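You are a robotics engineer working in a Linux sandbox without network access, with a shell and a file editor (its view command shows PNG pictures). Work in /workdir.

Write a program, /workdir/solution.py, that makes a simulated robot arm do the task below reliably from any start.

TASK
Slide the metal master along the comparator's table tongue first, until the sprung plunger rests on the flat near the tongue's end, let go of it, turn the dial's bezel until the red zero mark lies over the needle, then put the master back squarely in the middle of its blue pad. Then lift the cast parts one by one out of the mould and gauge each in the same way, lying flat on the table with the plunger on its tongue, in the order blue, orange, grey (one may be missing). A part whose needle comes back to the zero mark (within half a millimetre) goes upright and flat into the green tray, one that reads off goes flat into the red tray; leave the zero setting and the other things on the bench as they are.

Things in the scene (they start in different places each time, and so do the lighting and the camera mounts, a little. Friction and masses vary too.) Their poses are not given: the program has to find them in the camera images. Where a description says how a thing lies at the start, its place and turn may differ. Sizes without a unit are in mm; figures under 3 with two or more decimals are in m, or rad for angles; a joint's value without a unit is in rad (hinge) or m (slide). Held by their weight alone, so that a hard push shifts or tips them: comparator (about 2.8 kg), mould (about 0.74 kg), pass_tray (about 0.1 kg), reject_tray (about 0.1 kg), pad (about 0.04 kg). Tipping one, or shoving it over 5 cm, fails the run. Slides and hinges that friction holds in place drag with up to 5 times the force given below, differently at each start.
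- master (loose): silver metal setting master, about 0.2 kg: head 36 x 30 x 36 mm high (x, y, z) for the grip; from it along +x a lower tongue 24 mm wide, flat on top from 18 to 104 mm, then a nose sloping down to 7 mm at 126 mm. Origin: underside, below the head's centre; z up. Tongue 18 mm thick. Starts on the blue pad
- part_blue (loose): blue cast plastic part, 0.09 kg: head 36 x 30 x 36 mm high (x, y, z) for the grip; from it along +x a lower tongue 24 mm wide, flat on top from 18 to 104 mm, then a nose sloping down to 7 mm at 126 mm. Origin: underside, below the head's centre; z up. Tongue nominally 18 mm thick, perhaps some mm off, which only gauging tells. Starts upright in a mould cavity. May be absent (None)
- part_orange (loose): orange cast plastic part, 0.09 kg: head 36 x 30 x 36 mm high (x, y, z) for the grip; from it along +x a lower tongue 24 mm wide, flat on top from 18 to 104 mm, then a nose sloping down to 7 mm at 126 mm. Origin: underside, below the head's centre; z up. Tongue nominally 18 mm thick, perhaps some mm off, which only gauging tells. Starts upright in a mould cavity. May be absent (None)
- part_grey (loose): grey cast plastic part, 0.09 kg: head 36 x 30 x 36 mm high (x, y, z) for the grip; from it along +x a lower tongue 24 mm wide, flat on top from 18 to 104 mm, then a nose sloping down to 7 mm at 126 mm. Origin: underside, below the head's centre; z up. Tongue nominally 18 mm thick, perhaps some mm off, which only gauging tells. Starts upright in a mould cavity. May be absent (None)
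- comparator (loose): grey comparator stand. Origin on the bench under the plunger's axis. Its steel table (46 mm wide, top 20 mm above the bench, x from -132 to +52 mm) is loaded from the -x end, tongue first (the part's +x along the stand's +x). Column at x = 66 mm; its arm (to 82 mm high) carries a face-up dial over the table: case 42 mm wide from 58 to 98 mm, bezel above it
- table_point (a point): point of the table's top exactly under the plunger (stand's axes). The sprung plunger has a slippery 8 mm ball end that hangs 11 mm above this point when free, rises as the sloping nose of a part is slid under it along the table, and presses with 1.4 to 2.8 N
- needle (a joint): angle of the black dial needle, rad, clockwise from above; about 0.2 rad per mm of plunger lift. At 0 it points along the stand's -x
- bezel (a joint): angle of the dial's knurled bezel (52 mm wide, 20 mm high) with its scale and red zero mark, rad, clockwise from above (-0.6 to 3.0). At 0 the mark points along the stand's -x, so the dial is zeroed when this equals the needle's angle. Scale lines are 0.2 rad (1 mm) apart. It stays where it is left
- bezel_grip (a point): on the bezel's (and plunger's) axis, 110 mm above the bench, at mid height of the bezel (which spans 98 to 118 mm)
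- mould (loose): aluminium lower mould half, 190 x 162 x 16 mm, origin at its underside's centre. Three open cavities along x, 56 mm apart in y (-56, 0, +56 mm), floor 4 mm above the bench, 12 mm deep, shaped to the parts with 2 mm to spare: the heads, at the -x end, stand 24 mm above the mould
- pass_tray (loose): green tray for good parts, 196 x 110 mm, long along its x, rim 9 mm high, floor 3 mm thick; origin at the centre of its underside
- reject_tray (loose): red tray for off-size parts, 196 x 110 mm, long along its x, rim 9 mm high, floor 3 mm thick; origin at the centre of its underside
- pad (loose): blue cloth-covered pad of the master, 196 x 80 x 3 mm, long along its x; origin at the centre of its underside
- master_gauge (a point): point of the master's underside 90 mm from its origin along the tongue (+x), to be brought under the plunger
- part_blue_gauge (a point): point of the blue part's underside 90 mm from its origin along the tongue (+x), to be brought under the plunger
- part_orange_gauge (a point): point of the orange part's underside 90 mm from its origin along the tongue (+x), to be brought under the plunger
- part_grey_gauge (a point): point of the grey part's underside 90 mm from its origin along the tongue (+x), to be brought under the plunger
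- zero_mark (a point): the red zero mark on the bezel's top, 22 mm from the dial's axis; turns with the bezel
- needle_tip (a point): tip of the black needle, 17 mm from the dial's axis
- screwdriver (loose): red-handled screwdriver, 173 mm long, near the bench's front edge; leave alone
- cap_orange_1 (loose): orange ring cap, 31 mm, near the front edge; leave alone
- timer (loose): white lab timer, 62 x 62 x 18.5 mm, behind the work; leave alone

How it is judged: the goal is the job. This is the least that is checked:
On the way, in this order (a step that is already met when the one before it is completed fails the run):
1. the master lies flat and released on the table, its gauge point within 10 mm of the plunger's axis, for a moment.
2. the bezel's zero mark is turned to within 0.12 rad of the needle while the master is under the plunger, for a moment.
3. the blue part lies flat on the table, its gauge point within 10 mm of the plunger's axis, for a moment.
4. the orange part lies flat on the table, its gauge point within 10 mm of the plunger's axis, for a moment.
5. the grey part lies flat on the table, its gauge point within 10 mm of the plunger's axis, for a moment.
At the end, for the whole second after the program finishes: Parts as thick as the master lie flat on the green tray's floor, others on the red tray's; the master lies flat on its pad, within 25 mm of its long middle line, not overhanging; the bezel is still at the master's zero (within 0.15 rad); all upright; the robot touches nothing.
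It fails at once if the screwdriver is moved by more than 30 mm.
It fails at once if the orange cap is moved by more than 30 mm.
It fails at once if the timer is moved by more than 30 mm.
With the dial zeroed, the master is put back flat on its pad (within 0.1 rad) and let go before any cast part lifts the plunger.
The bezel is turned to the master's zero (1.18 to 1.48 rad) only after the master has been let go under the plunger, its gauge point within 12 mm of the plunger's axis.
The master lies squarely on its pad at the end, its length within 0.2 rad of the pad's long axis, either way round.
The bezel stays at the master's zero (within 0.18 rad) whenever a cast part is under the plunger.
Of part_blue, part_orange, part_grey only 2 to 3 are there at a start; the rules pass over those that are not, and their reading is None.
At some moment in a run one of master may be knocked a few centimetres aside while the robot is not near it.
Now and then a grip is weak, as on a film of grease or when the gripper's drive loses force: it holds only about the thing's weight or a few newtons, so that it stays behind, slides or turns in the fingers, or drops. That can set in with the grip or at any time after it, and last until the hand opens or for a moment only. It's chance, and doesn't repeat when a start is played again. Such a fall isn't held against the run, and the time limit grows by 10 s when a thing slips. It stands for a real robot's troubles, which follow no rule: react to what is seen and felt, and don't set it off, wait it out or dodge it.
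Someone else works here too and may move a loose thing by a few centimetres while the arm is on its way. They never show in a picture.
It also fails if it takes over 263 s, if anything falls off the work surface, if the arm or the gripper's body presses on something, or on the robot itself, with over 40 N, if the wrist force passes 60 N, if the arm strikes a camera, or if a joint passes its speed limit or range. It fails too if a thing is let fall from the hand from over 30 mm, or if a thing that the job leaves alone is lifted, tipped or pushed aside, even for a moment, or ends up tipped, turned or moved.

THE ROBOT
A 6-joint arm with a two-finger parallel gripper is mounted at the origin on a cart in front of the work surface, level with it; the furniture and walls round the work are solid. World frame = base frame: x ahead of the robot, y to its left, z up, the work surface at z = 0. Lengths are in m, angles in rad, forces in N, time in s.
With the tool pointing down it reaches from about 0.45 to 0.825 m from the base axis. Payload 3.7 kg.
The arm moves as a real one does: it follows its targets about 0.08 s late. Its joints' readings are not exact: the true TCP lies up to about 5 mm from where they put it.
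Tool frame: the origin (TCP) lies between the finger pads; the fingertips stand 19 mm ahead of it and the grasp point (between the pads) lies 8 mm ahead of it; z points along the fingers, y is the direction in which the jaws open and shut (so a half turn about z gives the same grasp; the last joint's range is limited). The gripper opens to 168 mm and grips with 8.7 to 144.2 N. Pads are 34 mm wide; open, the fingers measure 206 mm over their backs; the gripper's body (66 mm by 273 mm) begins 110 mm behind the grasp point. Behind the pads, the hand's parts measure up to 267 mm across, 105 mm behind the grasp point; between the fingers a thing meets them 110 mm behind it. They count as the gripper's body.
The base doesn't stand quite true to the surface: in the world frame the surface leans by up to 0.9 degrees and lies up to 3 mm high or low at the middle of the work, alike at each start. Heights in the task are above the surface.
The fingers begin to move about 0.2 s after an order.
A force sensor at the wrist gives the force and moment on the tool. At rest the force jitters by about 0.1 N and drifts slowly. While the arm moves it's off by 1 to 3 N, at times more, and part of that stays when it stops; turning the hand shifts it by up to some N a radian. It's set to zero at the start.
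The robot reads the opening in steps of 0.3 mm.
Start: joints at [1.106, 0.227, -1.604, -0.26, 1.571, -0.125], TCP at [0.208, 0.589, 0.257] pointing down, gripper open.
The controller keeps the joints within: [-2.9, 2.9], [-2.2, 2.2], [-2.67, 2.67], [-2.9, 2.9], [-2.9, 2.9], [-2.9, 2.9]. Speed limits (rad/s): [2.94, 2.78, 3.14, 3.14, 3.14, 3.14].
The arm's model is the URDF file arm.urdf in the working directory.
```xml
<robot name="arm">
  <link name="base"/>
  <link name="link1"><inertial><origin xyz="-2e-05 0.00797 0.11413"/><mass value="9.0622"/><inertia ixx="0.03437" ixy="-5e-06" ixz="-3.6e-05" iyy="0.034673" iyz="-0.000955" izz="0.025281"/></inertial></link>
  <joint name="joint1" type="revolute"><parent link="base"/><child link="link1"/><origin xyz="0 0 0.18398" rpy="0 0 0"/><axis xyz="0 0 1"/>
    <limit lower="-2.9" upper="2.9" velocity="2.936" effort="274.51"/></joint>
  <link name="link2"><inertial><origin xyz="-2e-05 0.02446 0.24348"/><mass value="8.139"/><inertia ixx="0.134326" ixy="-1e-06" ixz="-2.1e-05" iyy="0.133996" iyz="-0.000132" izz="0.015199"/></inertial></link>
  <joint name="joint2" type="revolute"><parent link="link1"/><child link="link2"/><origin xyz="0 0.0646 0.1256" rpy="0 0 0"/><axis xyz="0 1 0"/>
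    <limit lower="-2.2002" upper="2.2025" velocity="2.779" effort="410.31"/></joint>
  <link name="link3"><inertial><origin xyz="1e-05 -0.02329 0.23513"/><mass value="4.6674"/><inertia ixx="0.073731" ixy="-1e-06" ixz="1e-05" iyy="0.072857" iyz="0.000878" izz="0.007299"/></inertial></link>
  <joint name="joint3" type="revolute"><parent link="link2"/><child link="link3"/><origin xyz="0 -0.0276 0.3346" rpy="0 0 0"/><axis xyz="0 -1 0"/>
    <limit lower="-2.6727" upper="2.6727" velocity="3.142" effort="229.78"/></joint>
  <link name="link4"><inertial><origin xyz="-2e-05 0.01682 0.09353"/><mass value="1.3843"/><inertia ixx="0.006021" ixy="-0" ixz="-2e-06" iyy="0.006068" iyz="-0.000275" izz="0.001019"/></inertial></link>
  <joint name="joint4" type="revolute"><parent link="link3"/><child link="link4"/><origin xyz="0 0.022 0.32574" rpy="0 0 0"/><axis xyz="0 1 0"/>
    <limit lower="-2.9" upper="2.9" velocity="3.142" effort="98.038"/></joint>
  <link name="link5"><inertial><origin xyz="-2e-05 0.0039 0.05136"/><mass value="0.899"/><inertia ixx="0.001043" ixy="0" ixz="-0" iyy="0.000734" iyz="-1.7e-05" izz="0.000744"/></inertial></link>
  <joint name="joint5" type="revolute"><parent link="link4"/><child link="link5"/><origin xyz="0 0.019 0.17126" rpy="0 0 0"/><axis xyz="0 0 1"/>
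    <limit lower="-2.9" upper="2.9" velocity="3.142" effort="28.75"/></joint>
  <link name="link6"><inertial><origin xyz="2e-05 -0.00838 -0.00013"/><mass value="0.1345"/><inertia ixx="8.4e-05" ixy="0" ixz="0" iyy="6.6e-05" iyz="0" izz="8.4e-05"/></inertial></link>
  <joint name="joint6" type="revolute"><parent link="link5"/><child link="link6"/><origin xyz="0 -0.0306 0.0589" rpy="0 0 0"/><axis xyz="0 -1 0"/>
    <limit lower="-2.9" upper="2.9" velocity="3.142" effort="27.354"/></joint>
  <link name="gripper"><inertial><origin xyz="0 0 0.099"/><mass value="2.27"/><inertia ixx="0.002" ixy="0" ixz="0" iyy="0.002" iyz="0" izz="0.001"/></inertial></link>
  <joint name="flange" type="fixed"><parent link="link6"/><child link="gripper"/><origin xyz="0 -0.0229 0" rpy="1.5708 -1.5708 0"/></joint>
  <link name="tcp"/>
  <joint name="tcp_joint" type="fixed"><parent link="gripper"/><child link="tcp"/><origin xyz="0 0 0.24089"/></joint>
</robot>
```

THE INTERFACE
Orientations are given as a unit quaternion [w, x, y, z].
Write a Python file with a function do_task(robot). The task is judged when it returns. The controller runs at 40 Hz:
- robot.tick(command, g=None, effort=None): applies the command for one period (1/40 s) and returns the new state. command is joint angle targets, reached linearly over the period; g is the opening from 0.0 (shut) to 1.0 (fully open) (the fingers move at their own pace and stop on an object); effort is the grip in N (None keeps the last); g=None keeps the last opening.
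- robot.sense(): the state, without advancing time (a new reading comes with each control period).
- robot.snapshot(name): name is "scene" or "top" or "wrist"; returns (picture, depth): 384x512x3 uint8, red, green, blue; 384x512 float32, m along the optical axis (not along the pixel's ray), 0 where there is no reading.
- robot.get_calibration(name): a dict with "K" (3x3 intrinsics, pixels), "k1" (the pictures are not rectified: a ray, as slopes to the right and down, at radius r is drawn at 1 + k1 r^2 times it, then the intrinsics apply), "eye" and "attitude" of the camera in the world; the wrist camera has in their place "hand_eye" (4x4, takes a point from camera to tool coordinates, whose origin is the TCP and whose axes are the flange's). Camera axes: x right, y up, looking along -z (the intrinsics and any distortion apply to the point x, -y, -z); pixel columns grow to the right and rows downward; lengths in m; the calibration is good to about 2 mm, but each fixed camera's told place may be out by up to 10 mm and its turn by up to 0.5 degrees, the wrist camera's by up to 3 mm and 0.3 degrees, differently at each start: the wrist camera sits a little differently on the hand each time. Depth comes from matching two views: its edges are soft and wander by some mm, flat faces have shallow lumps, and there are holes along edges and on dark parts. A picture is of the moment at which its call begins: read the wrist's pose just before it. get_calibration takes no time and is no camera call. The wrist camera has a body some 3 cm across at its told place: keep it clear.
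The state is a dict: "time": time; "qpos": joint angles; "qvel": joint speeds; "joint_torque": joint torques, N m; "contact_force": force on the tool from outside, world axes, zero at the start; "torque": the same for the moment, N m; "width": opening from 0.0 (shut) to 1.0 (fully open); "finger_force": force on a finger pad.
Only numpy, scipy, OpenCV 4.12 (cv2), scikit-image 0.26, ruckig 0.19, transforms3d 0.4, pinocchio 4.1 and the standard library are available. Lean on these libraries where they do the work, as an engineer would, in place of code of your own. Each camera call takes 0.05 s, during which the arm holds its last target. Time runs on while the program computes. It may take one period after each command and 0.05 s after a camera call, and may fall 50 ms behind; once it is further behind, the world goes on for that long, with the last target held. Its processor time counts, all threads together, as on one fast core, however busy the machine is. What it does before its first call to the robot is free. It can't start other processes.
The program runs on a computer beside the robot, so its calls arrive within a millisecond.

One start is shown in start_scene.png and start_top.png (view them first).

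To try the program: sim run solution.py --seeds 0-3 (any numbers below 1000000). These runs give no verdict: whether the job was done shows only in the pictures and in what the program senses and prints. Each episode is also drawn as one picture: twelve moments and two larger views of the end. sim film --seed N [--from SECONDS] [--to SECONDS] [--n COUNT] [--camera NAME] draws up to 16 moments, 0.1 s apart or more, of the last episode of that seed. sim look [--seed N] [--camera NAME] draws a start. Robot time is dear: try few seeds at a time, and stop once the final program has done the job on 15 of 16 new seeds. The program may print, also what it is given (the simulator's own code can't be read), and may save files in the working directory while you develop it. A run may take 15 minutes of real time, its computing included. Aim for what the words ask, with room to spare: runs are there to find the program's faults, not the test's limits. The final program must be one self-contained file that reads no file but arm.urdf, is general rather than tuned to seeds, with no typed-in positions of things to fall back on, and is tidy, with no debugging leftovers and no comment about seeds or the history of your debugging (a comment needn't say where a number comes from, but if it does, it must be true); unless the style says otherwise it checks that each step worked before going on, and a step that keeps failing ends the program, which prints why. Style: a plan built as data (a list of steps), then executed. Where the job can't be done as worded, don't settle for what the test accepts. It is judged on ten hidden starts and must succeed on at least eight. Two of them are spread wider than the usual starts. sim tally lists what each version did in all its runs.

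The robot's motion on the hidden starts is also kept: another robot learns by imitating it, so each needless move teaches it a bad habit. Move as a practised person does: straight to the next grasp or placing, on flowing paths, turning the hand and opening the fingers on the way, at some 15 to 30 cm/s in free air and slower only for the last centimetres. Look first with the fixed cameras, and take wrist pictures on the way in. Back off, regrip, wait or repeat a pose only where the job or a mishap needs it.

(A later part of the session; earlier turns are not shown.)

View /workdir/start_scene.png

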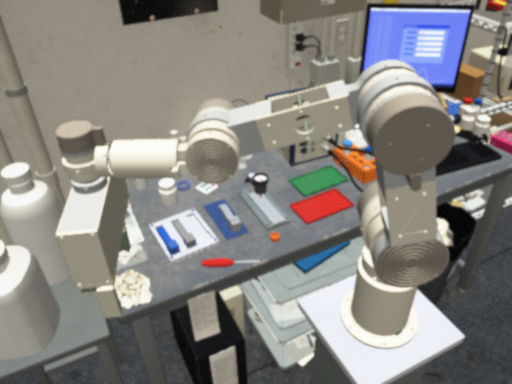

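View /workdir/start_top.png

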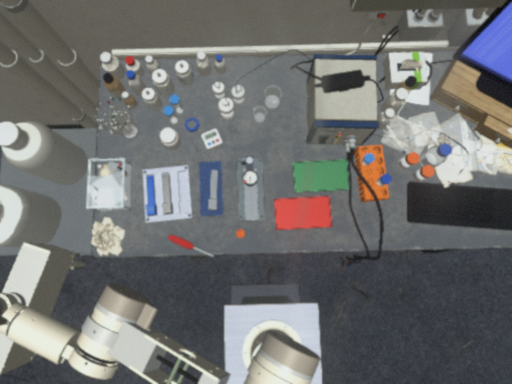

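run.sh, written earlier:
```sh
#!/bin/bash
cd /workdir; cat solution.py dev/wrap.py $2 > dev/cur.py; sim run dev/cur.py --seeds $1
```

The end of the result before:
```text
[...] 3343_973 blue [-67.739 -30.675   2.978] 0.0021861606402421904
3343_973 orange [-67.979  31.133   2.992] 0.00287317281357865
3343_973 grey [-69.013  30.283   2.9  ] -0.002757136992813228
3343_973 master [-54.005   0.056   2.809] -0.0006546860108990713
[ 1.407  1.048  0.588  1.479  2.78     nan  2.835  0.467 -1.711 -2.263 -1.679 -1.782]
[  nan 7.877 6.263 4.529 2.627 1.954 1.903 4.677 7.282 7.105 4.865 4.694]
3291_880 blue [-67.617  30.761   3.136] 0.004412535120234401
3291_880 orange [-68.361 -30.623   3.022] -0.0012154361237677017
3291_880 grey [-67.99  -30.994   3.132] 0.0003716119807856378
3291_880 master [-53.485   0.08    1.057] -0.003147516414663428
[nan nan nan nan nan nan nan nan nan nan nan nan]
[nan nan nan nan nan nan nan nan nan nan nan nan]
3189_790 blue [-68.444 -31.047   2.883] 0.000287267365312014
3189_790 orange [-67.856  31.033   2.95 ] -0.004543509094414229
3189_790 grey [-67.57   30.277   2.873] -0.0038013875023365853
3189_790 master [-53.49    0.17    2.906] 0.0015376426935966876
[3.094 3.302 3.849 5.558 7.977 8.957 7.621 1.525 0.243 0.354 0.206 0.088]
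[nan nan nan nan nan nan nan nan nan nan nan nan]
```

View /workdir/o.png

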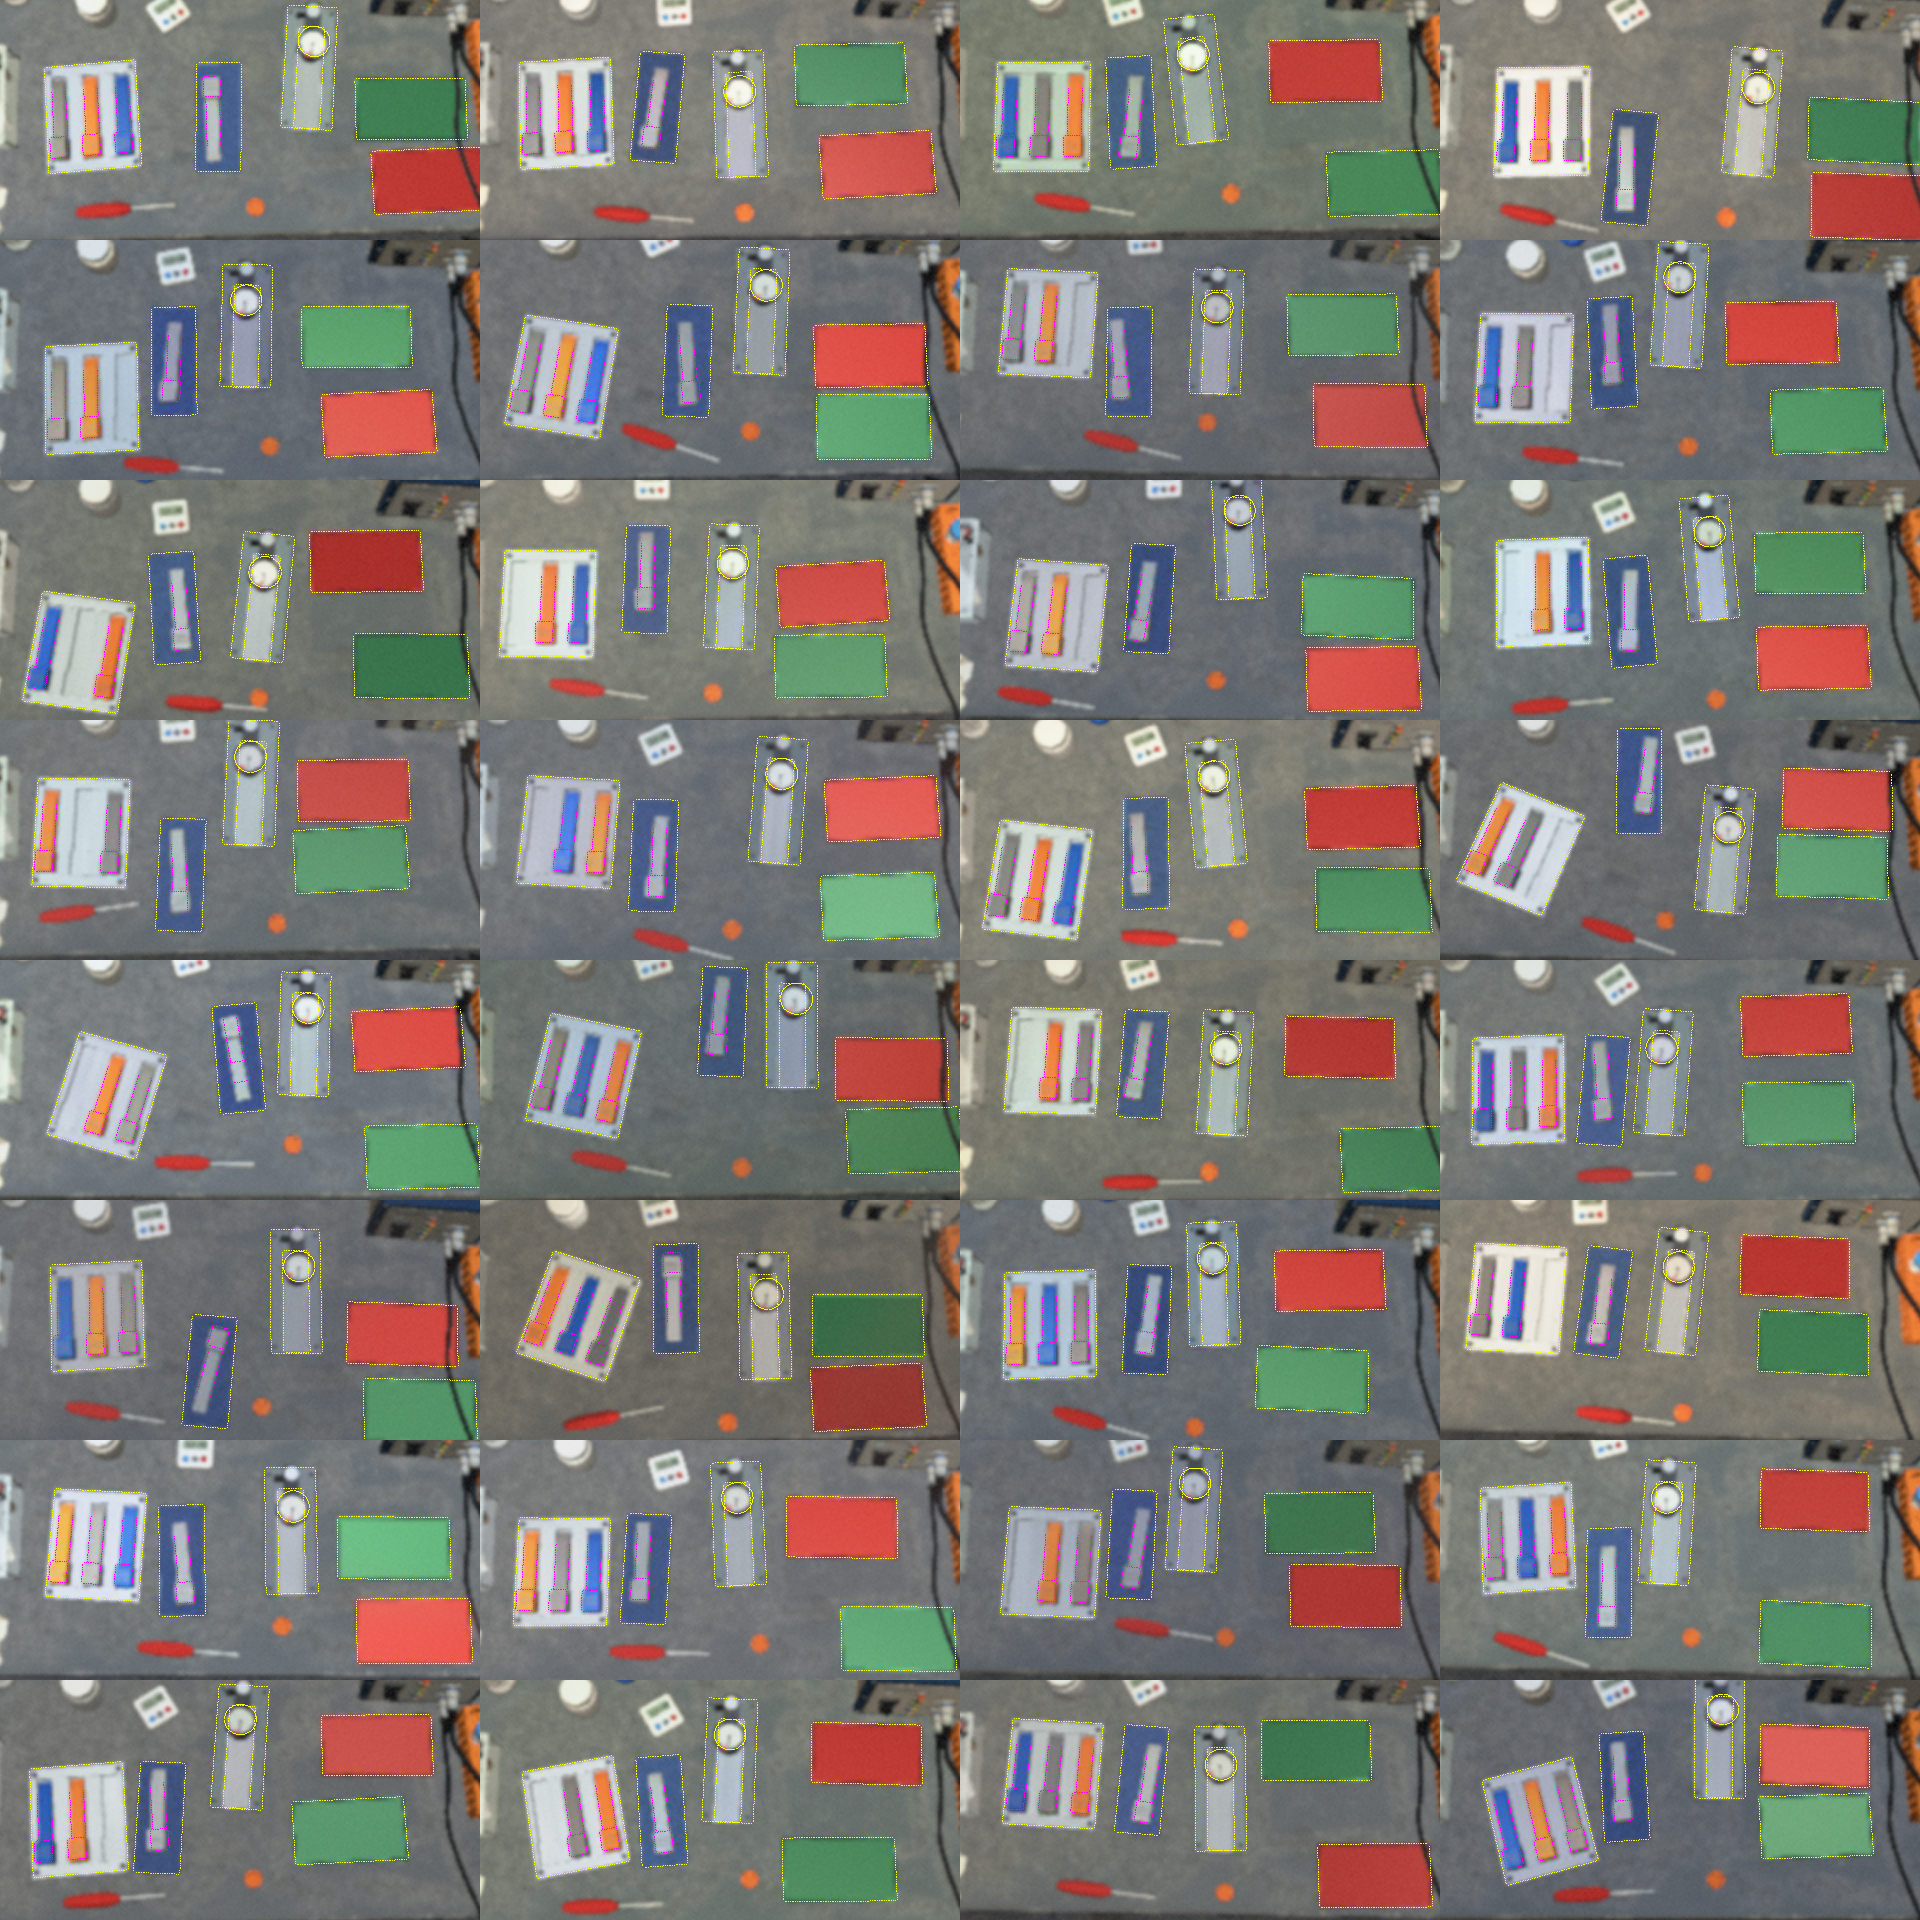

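```bash
cd /workdir; PYTHONPATH=dev python - <<'E'
from ed import Ed
with Ed() as rep:
    rep.between('''        pose = fit_edges(view, faces, match_faces(view, faces, guess, 70''','    def register(self','''        axis = fit_edges(view, faces, match_faces(view, faces, guess, 70 * MM, 1.0, MIDDLE))[0]
        along = np.arange(-100, 200) * MM
        strip = np.array([[(x, y * MM, 25 * MM) for y in (-6, 0, 6)] for x in along])
        heights = np.nan_to_num(np.median(view.sample(axis, strip)[0], axis=1), nan=TONGUE_TOP)

        def misfit(origin, sense):
            outline = np.interp(sense * (along - origin) / MM, (-21, -15, 15, 21, 104, 126, 129), (0, 36, 36, 18, 18, 7, 0))
            return np.abs(heights - outline * MM).sum()

        origin, sense = min(product(along[::2], (1, -1)), key=lambda option: misfit(*option))
        self.poses["master"] = axis @ frame(origin, yaw=np.arccos(sense))

''')
E
python dev/sv.py >/dev/null; python - <<'E'
import cv2
im=cv2.imread('/workdir/o.png');cv2.imwrite('/workdir/o.png',im[960:1440])
E
rm data/r_*; dev/run.sh 3-6
```

View /workdir/o.png

```text
seed 3: ran (63.08 s, 0.28 s of it while the program computed)
  peaks (forces smoothed over 0.04 s; joint_speed as a share of its limit): {'wrist_N': 11.2, 'joint_speed': 0.59}; upsets: ['comparator was moved 25 mm at 2.0 s', 'master knocked at 38.6 s']
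  printed:
     11.19 dial zeroed at 1.33 rad, needle at 1.34 rad
     24.12 blue reads -0.10 mm: green tray
     36.49 orange reads +3.87 mm: red tray
     49.47 grey reads -0.10 mm: green tray
     55.27 the master has been knocked aside
     61.69 done
    log 3337_788
    {'master': 17.9, 'blue': 17.7, 'orange': 21.8, 'grey': 17.9}
    hold min agree 0.90 max dev [0.5 0.6 0.7 0.  0.  9.1]
seed 4: ran (43.04 s, 0.34 s of it while the program computed)
  peaks (forces smoothed over 0.04 s; joint_speed as a share of its limit): {'wrist_N': 12.24, 'joint_speed': 0.35}
  printed:
     10.73 dial zeroed at 1.32 rad, needle at 1.33 rad
     24.01 blue reads -0.08 mm: green tray
     36.16 grey reads -0.09 mm: green tray
     41.61 done
    log 3318_866
    {'master': 18.6, 'blue': 17.9, 'orange': 18.0, 'grey': 17.8}
    hold min agree 0.92 max dev [0.6 0.4 0.9 0.  0.  3. ]
seed 5: ran (50.95 s, 0.35 s of it while the program computed)
  peaks (forces smoothed over 0.04 s; joint_speed as a share of its limit): {'wrist_N': 11.4, 'joint_speed': 0.6}; upsets: ['master knocked at 27.1 s']
  printed:
     11.79 dial zeroed at 1.33 rad, needle at 1.33 rad
     24.82 orange reads +3.84 mm: red tray
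     37.54 grey reads -0.12 mm: green tray
     42.99 the master has been knocked aside
     49.59 done
    log 3065_858
    {'master': 17.9, 'blue': 18.0, 'orange': 21.9, 'grey': 18.0}
    hold min agree 0.92 max dev [0.6 0.5 0.6 0.  0.  9.5]
seed 6: ran (63.22 s, 0.32 s of it while the program computed)
  peaks (forces smoothed over 0.04 s; joint_speed as a share of its limit): {'wrist_N': 18.63, 'joint_speed': 0.57}; upsets: ['master knocked at 32.8 s']
  printed:
     11.54 dial zeroed at 1.33 rad, needle at 1.33 rad
     15.49 stow master: the grip gave way
     15.74   hold [ 9.40e-01 -1.74e+00  4.30e-01 -1.75e+00 -2.00e-02  7.07e+01 -6.10e-01]
     30.72 orange reads +3.86 mm: red tray
     39.77 gauge grey: the grip gave way
     47.52 grey reads -0.14 mm: green tray
     52.92 the master has been knocked aside
     52.92   grip master [0.    0.016 0.    0.035]
     55.39 stow master: the fingers cannot get round the master part this way
     55.69   grip master [1.571 0.022 0.    0.048]
     61.82 done
    log 3126_689
    {'master': 17.3, 'blue': 18.0, 'orange': 21.9, 'grey': 18.0}
    hold min agree 0.92 max dev [ 1.7  0.5  1.7  0.  70.7  5.7]
seed 3 drawn, picture: /workdir/pics/film_45_3.png
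seed 4 drawn, picture: /workdir/pics/film_45_4.png
seed 5 drawn, picture: /workdir/pics/film_45_5.png
seed 6 drawn, picture: /workdir/pics/film_45_6.png
4 run
```

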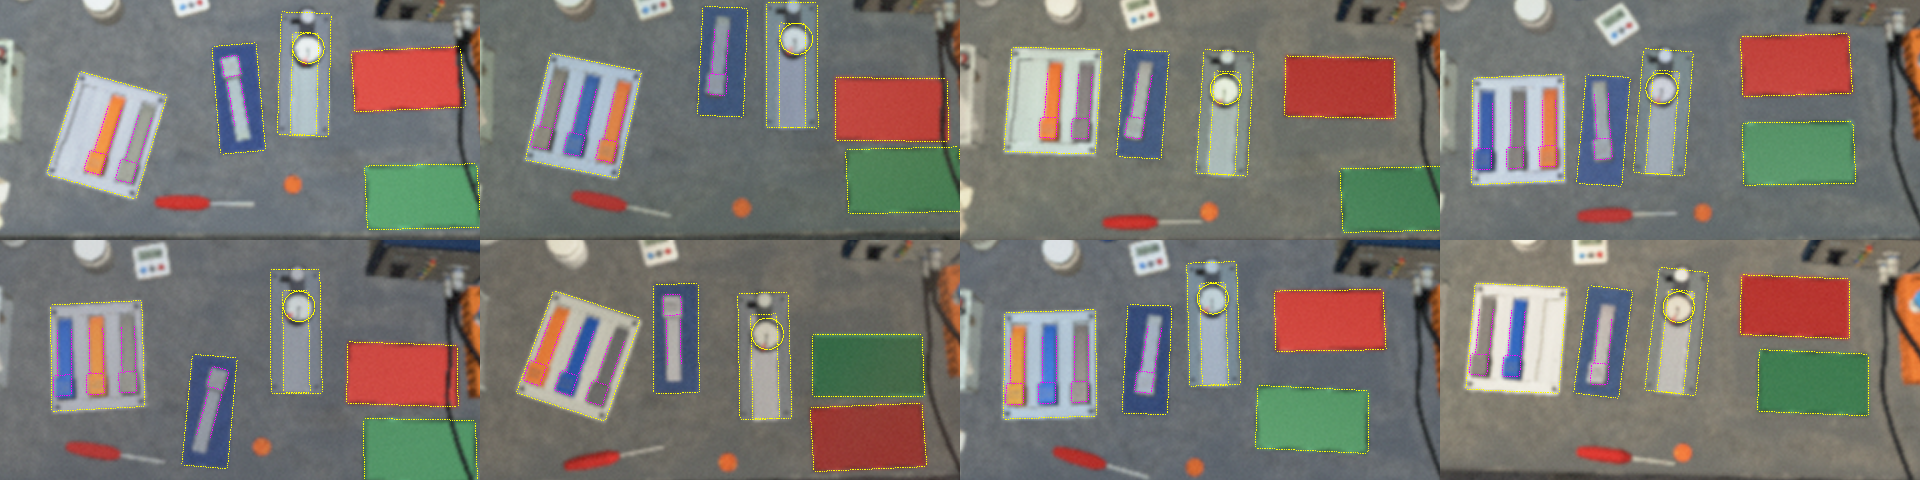

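```bash
cd /workdir; cat > dev/plot.py <<'E'
import sys;sys.path.insert(0,'.')
from solution import *
import pickle
d=pickle.load(open('data/r_%s.pkl'%sys.argv[1],'rb'));L=d['log']
t=np.array([l[3]['time'] for l in L]);V=np.array([to_vector(hand_pose(l[3]['qpos'])) for l in L]);F=np.array([l[3]['contact_force'] for l in L]);w=np.array([l[3]['width'] for l in L])
sp=norm(np.gradient(V[:,:3],t,axis=0),axis=1);om=np.abs(np.gradient(V[:,3],t))
rows=[]
for t0 in np.arange(0,t[-1],22):
    im=np.full((330,2000,3),255,'u1');X=((t-t0)*90).astype(int)
    for s in range(23):cv2.line(im,(s*90,0),(s*90,330),(225,225,225));cv2.putText(im,'%d'%(t0+s),(s*90+2,326),0,.4,(0,0,0))
    for y in (10,110,210,310):cv2.line(im,(0,y),(2000,y),(200,200,200))
    for y,c in ((sp*1000,(0,0,0)),(V[:,2]*1000,(255,0,0)),(norm(F,axis=1)*10,(0,0,255)),(om*100,(0,160,0)),(w*168,(200,0,200))):cv2.polylines(im,[np.c_[X,310-y].astype(np.int32)],False,c,1,cv2.LINE_AA)
    rows.append(im)
im=np.full((500,2000,3),255,'u1');pt=lambda P:np.c_[900-P[:,1]*1200,480-(P[:,0]-.3)*1200].astype(np.int32)
for n,T in d['poses'].items():
    for f in FACES.get(n,ROUGH_PART):
        for p in pt(apply(T,np.c_[f.edge[:,:2],0*f.edge[:,0]])):cv2.circle(im,tuple(p.tolist()),1,(150,150,150))
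P=pt(V)
for i in range(len(P)-1):cv2.line(im,tuple(P[i].tolist()),tuple(P[i+1].tolist()),(0,0,255) if L[i][3]['finger_force']>5 else (255,0,0),1,cv2.LINE_AA)
cv2.imwrite('o2.png',np.vstack(rows+[im]))
print('idle s',((sp<.01)&(om<.1)).sum()*DT,'qmin',min(l[3]['qpos'][2] for l in L),'gaps',[(round(a,2),round(b,2)) for a,b in zip(t,np.diff(t)) if b>.08])
E
python dev/plot.py 3126_689; python dev/lg.py 3126_689 15.3 16 2;python dev/lg.py 3126_689 39.6 40.2 2; python dev/lg.py 3126_689 14 57 100000
```

View /workdir/o2.png

View /workdir/pics/film_45_6.png

```text
idle s 12.350000000000001 qmin -2.5054187965699524 gaps []
15.34 [434.3  63.8  64.8] -0.03 [ 3.5 -6.8] [ 1.4 -0.1 -3.2] F [-0.3 -0.6 -2.5] w 29.8/0.0 f 60.0
15.39 [433.6  63.9  66.7] -0.03 [ 3.5 -6.8] [ 0.8 -0.1 -3.5] F [-0.3  0.  -3. ] w 29.8/0.0 f 60.0
15.44 [433.2  64.   68.5] -0.03 [ 3.5 -6.8] [ 0.5 -0.1 -3. ] F [-0.6  0.1 -3.1] w 29.8/0.0 f 60.0
15.49 [432.9  64.3  69.8] -0.03 [ 3.5 -6.8] [ 0.7 -0.5 -1.8] F [ 0.2 -0.6 -1.2] w 29.8/0.0 f 23.0
15.54 [432.8  64.4  70.8] -0.03 [ 3.5 -6.8] [ 0.6 -0.4 -1. ] F [ 0.1 -0.5 -1.4] w 29.8/0.0 f 60.0
15.59 [432.7  64.5  71.6] -0.03 [ 3.5 -6.8] [ 0.3 -0.3 -0.6] F [-0.1 -0.3 -2. ] w 29.8/0.0 f 60.0
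15.64 [432.7  64.6  72.2] -0.03 [ 3.5 -6.8] [-0.  -0.2 -0.5] F [-0.2 -0.1 -1.9] w 29.8/0.0 f 60.0
15.69 [432.6  64.7  72.5] -0.03 [ 3.5 -6.8] [-0.2 -0.1 -0.4] F [ 0.  -0.2 -1.9] w 29.8/0.0 f 60.0
15.74 [432.6  64.7  72.7] -0.03 [ 3.5 -6.8] [-0.2 -0.1 -0.4] F [ 0.2 -0.1 -2. ] w 29.8/0.0 f 60.0
15.84 [432.7  65.   72.8] -0.03 [ 3.5 -6.8] [-0.5 -0.3 -0.5] F [ 0.1 -0.2 -2.5] w 29.8/0.0 f 60.0
15.89 [433.   65.6  72.8] -0.03 [ 3.5 -6.8] [-0.7 -0.8 -0.5] F [-0.1 -0.5 -2.7] w 29.8/0.0 f 60.0
15.94 [433.7  66.9  72.8] -0.03 [ 3.5 -6.8] [-1.  -1.7 -0.3] F [-0.5 -0.8 -2.4] w 29.8/0.0 f 60.0
15.99 [434.7  68.9  72.9] -0.03 [ 3.5 -6.8] [-1.4 -3.   0.1] F [-0.2 -0.9 -2.3] w 29.8/0.0 f 60.0
39.64 [525.8 414.1  39.6] -0.03 [18. -8.] [ 0.3 -0.   0.1] F [ 0.2 -0.3  0.2] w 29.8/0.0 f 60.0
39.69 [525.8 414.1  40.4] -0.03 [18. -8.] [ 0.3 -0.  -0.8] F [ 0.2 -0.3 -0. ] w 29.8/0.0 f 60.0
39.74 [525.8 414.1  42. ] -0.03 [18. -8.] [ 0.2 -0.1 -2.3] F [ 0.3 -0.5 -1. ] w 29.8/0.0 f 45.0
39.79 [525.8 414.1  44. ] -0.03 [18. -8.] [-0.2 -0.3 -3.8] F [ 0.1 -0.1 -1.6] w 29.8/0.0 f 14.6
39.84 [525.8 414.1  45.3] -0.03 [18. -8.] [-0.6 -0.6 -4. ] F [-0.3 -0.4 -1.1] w 29.8/0.0 f 12.5
39.89 [525.8 414.1  46.5] -0.03 [18. -8.] [-0.6 -0.6 -3.1] F [ 0.2  0.2 -0.8] w 29.8/0.0 f 12.3
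39.94 [525.8 414.1  47.3] -0.03 [18. -8.] [-0.4 -0.4 -1.9] F [ 0.3 -0.3 -0.7] w 29.8/0.0 f 12.3
39.99 [525.8 414.1  47.7] -0.03 [18. -8.] [-0.1 -0.2 -0.7] F [ 0.6 -0.4 -0.5] w 29.8/0.0 f 12.3
40.04 [525.8 414.1  48. ] -0.03 [18. -8.] [ 0.2 -0.1  0.2] F [ 0.5 -0.3  0.1] w 29.8/0.0 f 12.3
40.09 [525.8 414.1  48. ] -0.03 [18. -8.] [ 0.2 -0.   0.6] F [ 0.3 -0.2 -0.4] w 29.8/0.0 f 12.0
40.14 [525.8 414.1  47.7] -0.03 [18. -8.] [ 0.2 -0.1  0.7] F [ 0.1 -0.2 -0.9] w 29.8/0.0 f 12.0
40.19 [525.8 414.1  47.3] -0.03 [18. -8.] [ 0.1 -0.1  1.2] F [ 0.1 -0.3 -0.3] w 29.8/0.0 f 12.0
```

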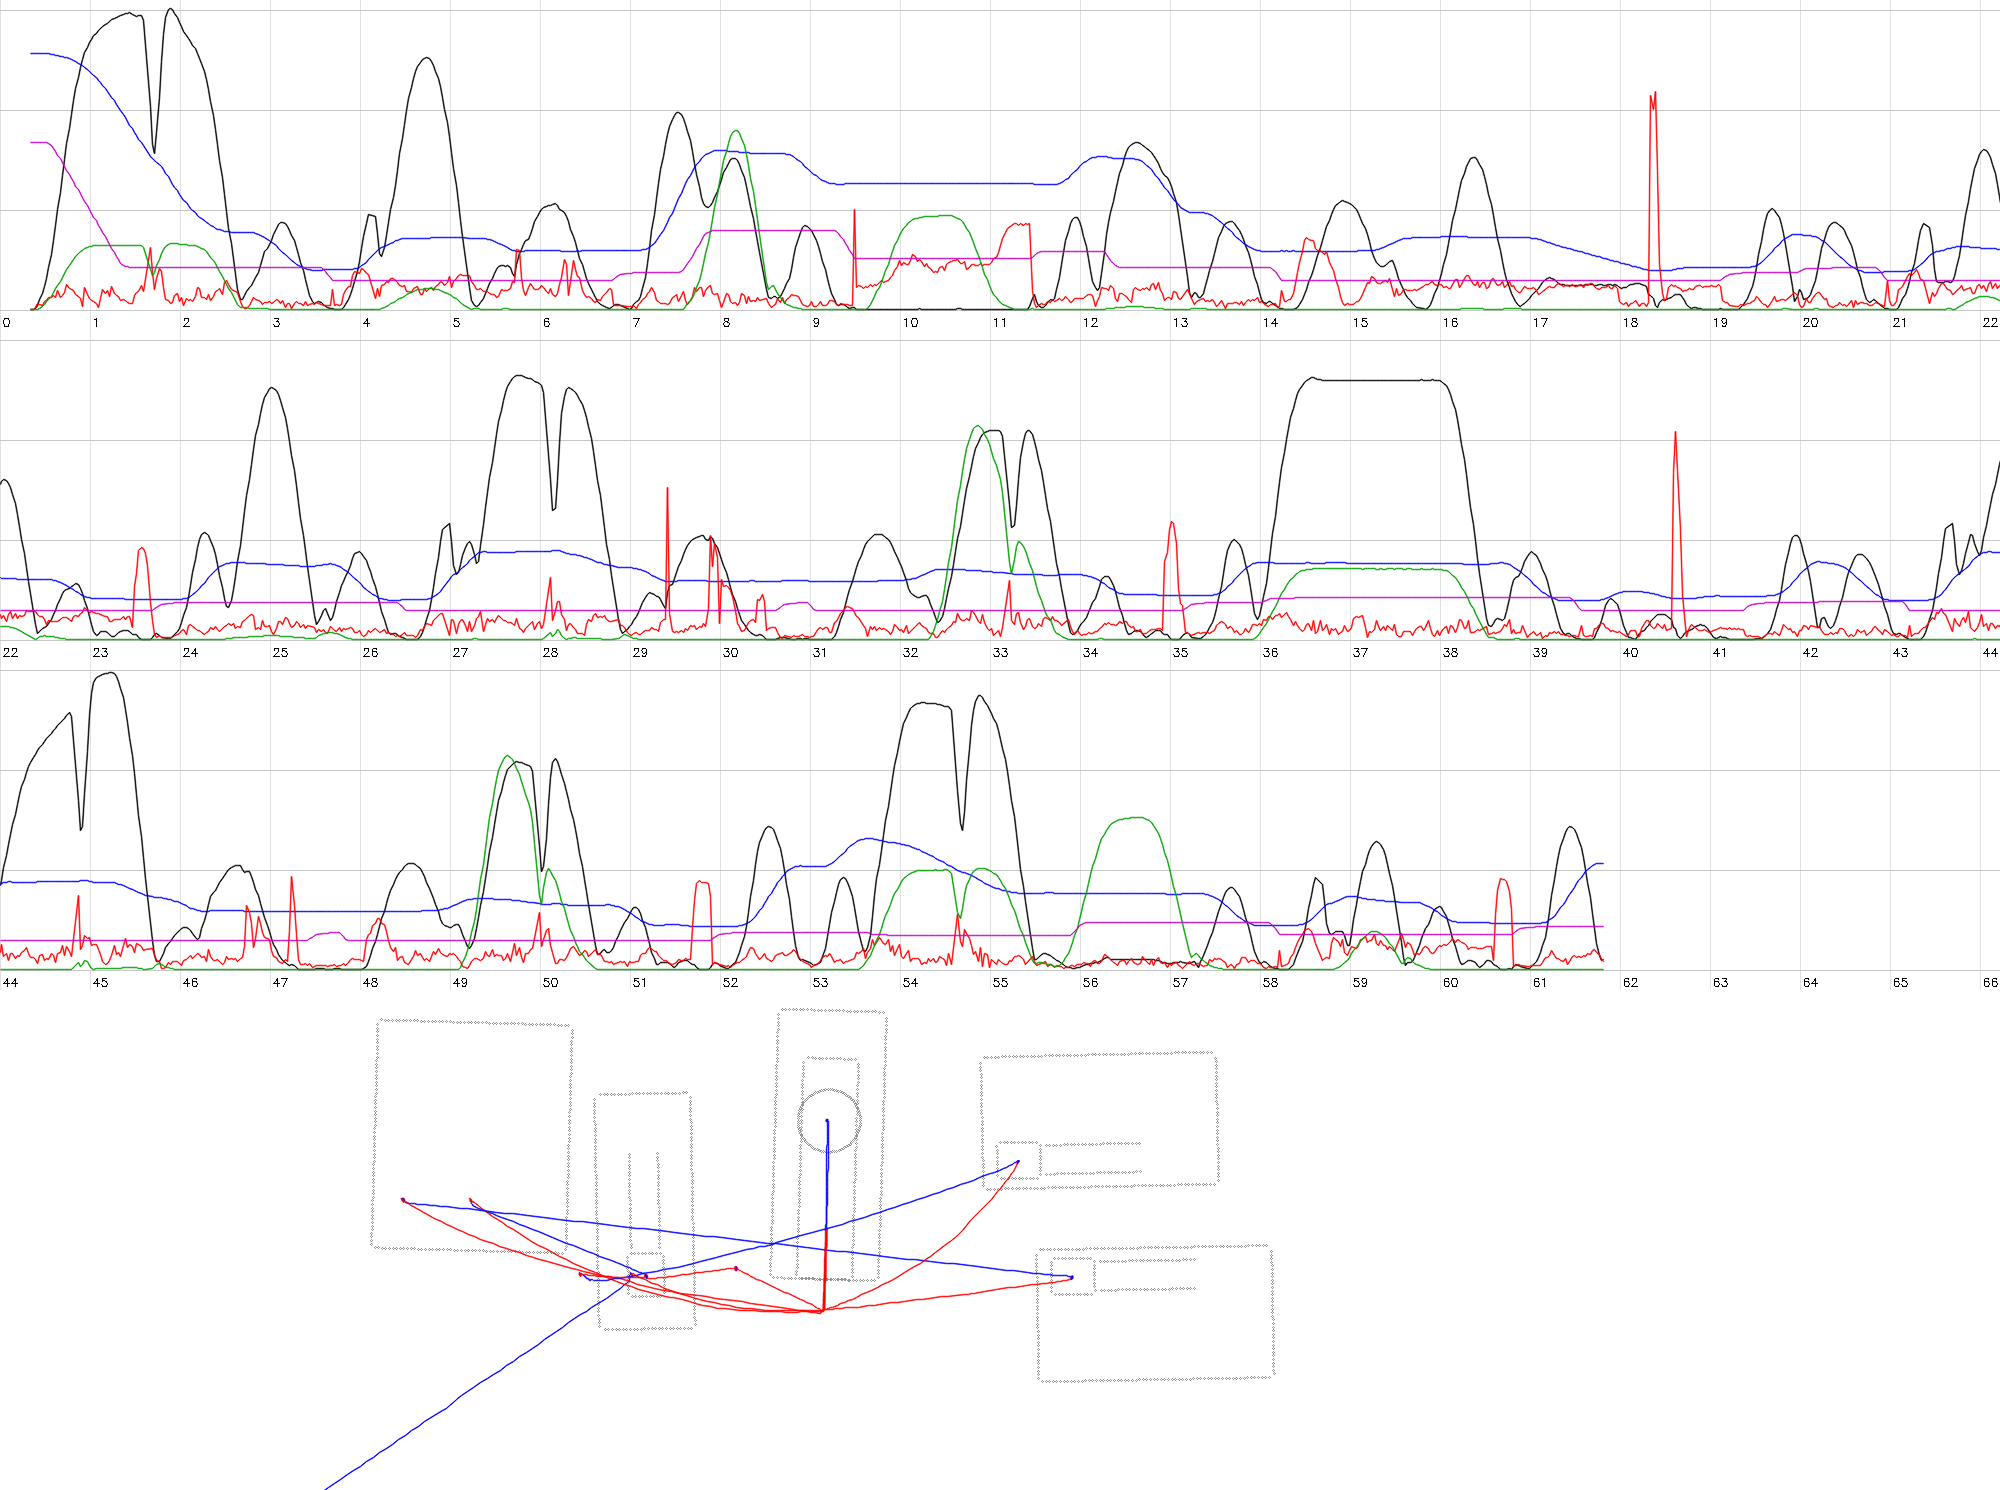

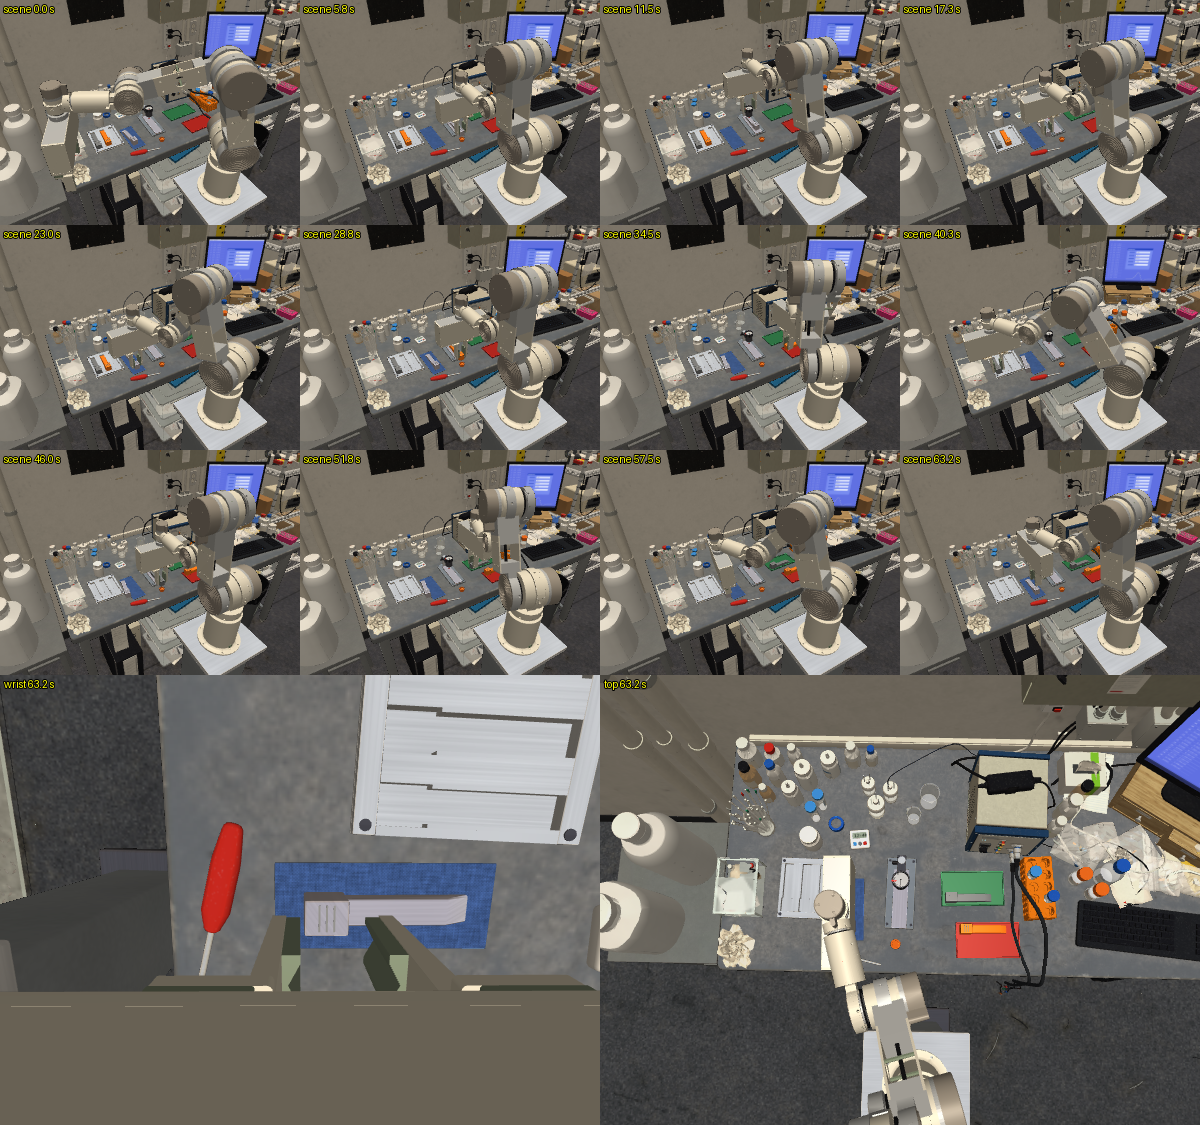

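```bash
cd /workdir; cat > dev/ld.py <<'E'
import sys;sys.path.insert(0,'.');sys.path.insert(0,'dev')
from sv import *
def load(k):
    d=pickle.load(open('data/r_%s.pkl'%k,'rb'));d['pics']=sum((pickle.load(open('data/r_%s_p%d.pkl'%(k,i//30),'rb')) for i in range(0,d['npics'],30)),[]);return d
E
cat > dev/t.py <<'E'
from ld import *
R=[]
for k in ('3337_788','3318_866','3065_858','3126_689'):
    d=load(k);L=Lens(d['cal']['wrist']);W=[x for x in d['pics'] if x[0]=='wrist'][2:]
    for (n,s,p,_),(_,_,_,poses) in zip(W,W[1:]):
        h=hand_pose(s['qpos']);v=View(*p,L,h@FLIP@d['hand_eye']).find_bench(np.eye(4),.012)
        for name in PARTS:
            if name in poses:
                T=poses[name];T0=v.on_bench(T)@frame(z=(inv(v.bench)@T)[2,3])
                if locate_part(v,T0)[2]<.65:continue
                x,y,z=PART_CORE.T;rise=v.sample(T0,PART_CORE)[0]-z;seen=abs(rise)<.012
                fit,kept=robust_fit(np.c_[x,y,x*0+1,z<HEAD_TOP][seen],rise[seen],np.array([12,5,2.5,1.5])*MM+v.grain/2,(1e-4,1e-4,1e-3,.5))
                R.append([fit[0]*1e3,fit[1]*1e3,kept.sum(),norm((inv(h)@T)[:2,3])*1e3,(z[seen][kept]<HEAD_TOP).sum(),to_vector(inv(v.bench)@T)[4]*1e3])
R=np.array(R);print(len(R))
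for nm,k in (('near',R[:,3]<40),('far',R[:,3]>=40)):
    print(nm,k.sum(),np.percentile(abs(R[k,:2]),[50,90,99,100],axis=0).T)
print(R[abs(R[:,0])>10].round(0))
E
cd dev; cd ..; PYTHONPATH=dev python -W ignore dev/t.py
```

```text
Traceback (most recent call last):
  File "/workdir/dev/t.py", line 1, in <module>
    from ld import *
  File "/workdir/dev/ld.py", line 2, in <module>
    from sv import *
  File "/workdir/dev/sv.py", line 2, in <module>
    import solution as S, pickle, glob, time, numpy as np, cv2
  File "/workdir/solution.py", line 14, in <module>
    import cv2
ModuleNotFoundError: No module named 'cv2'
```

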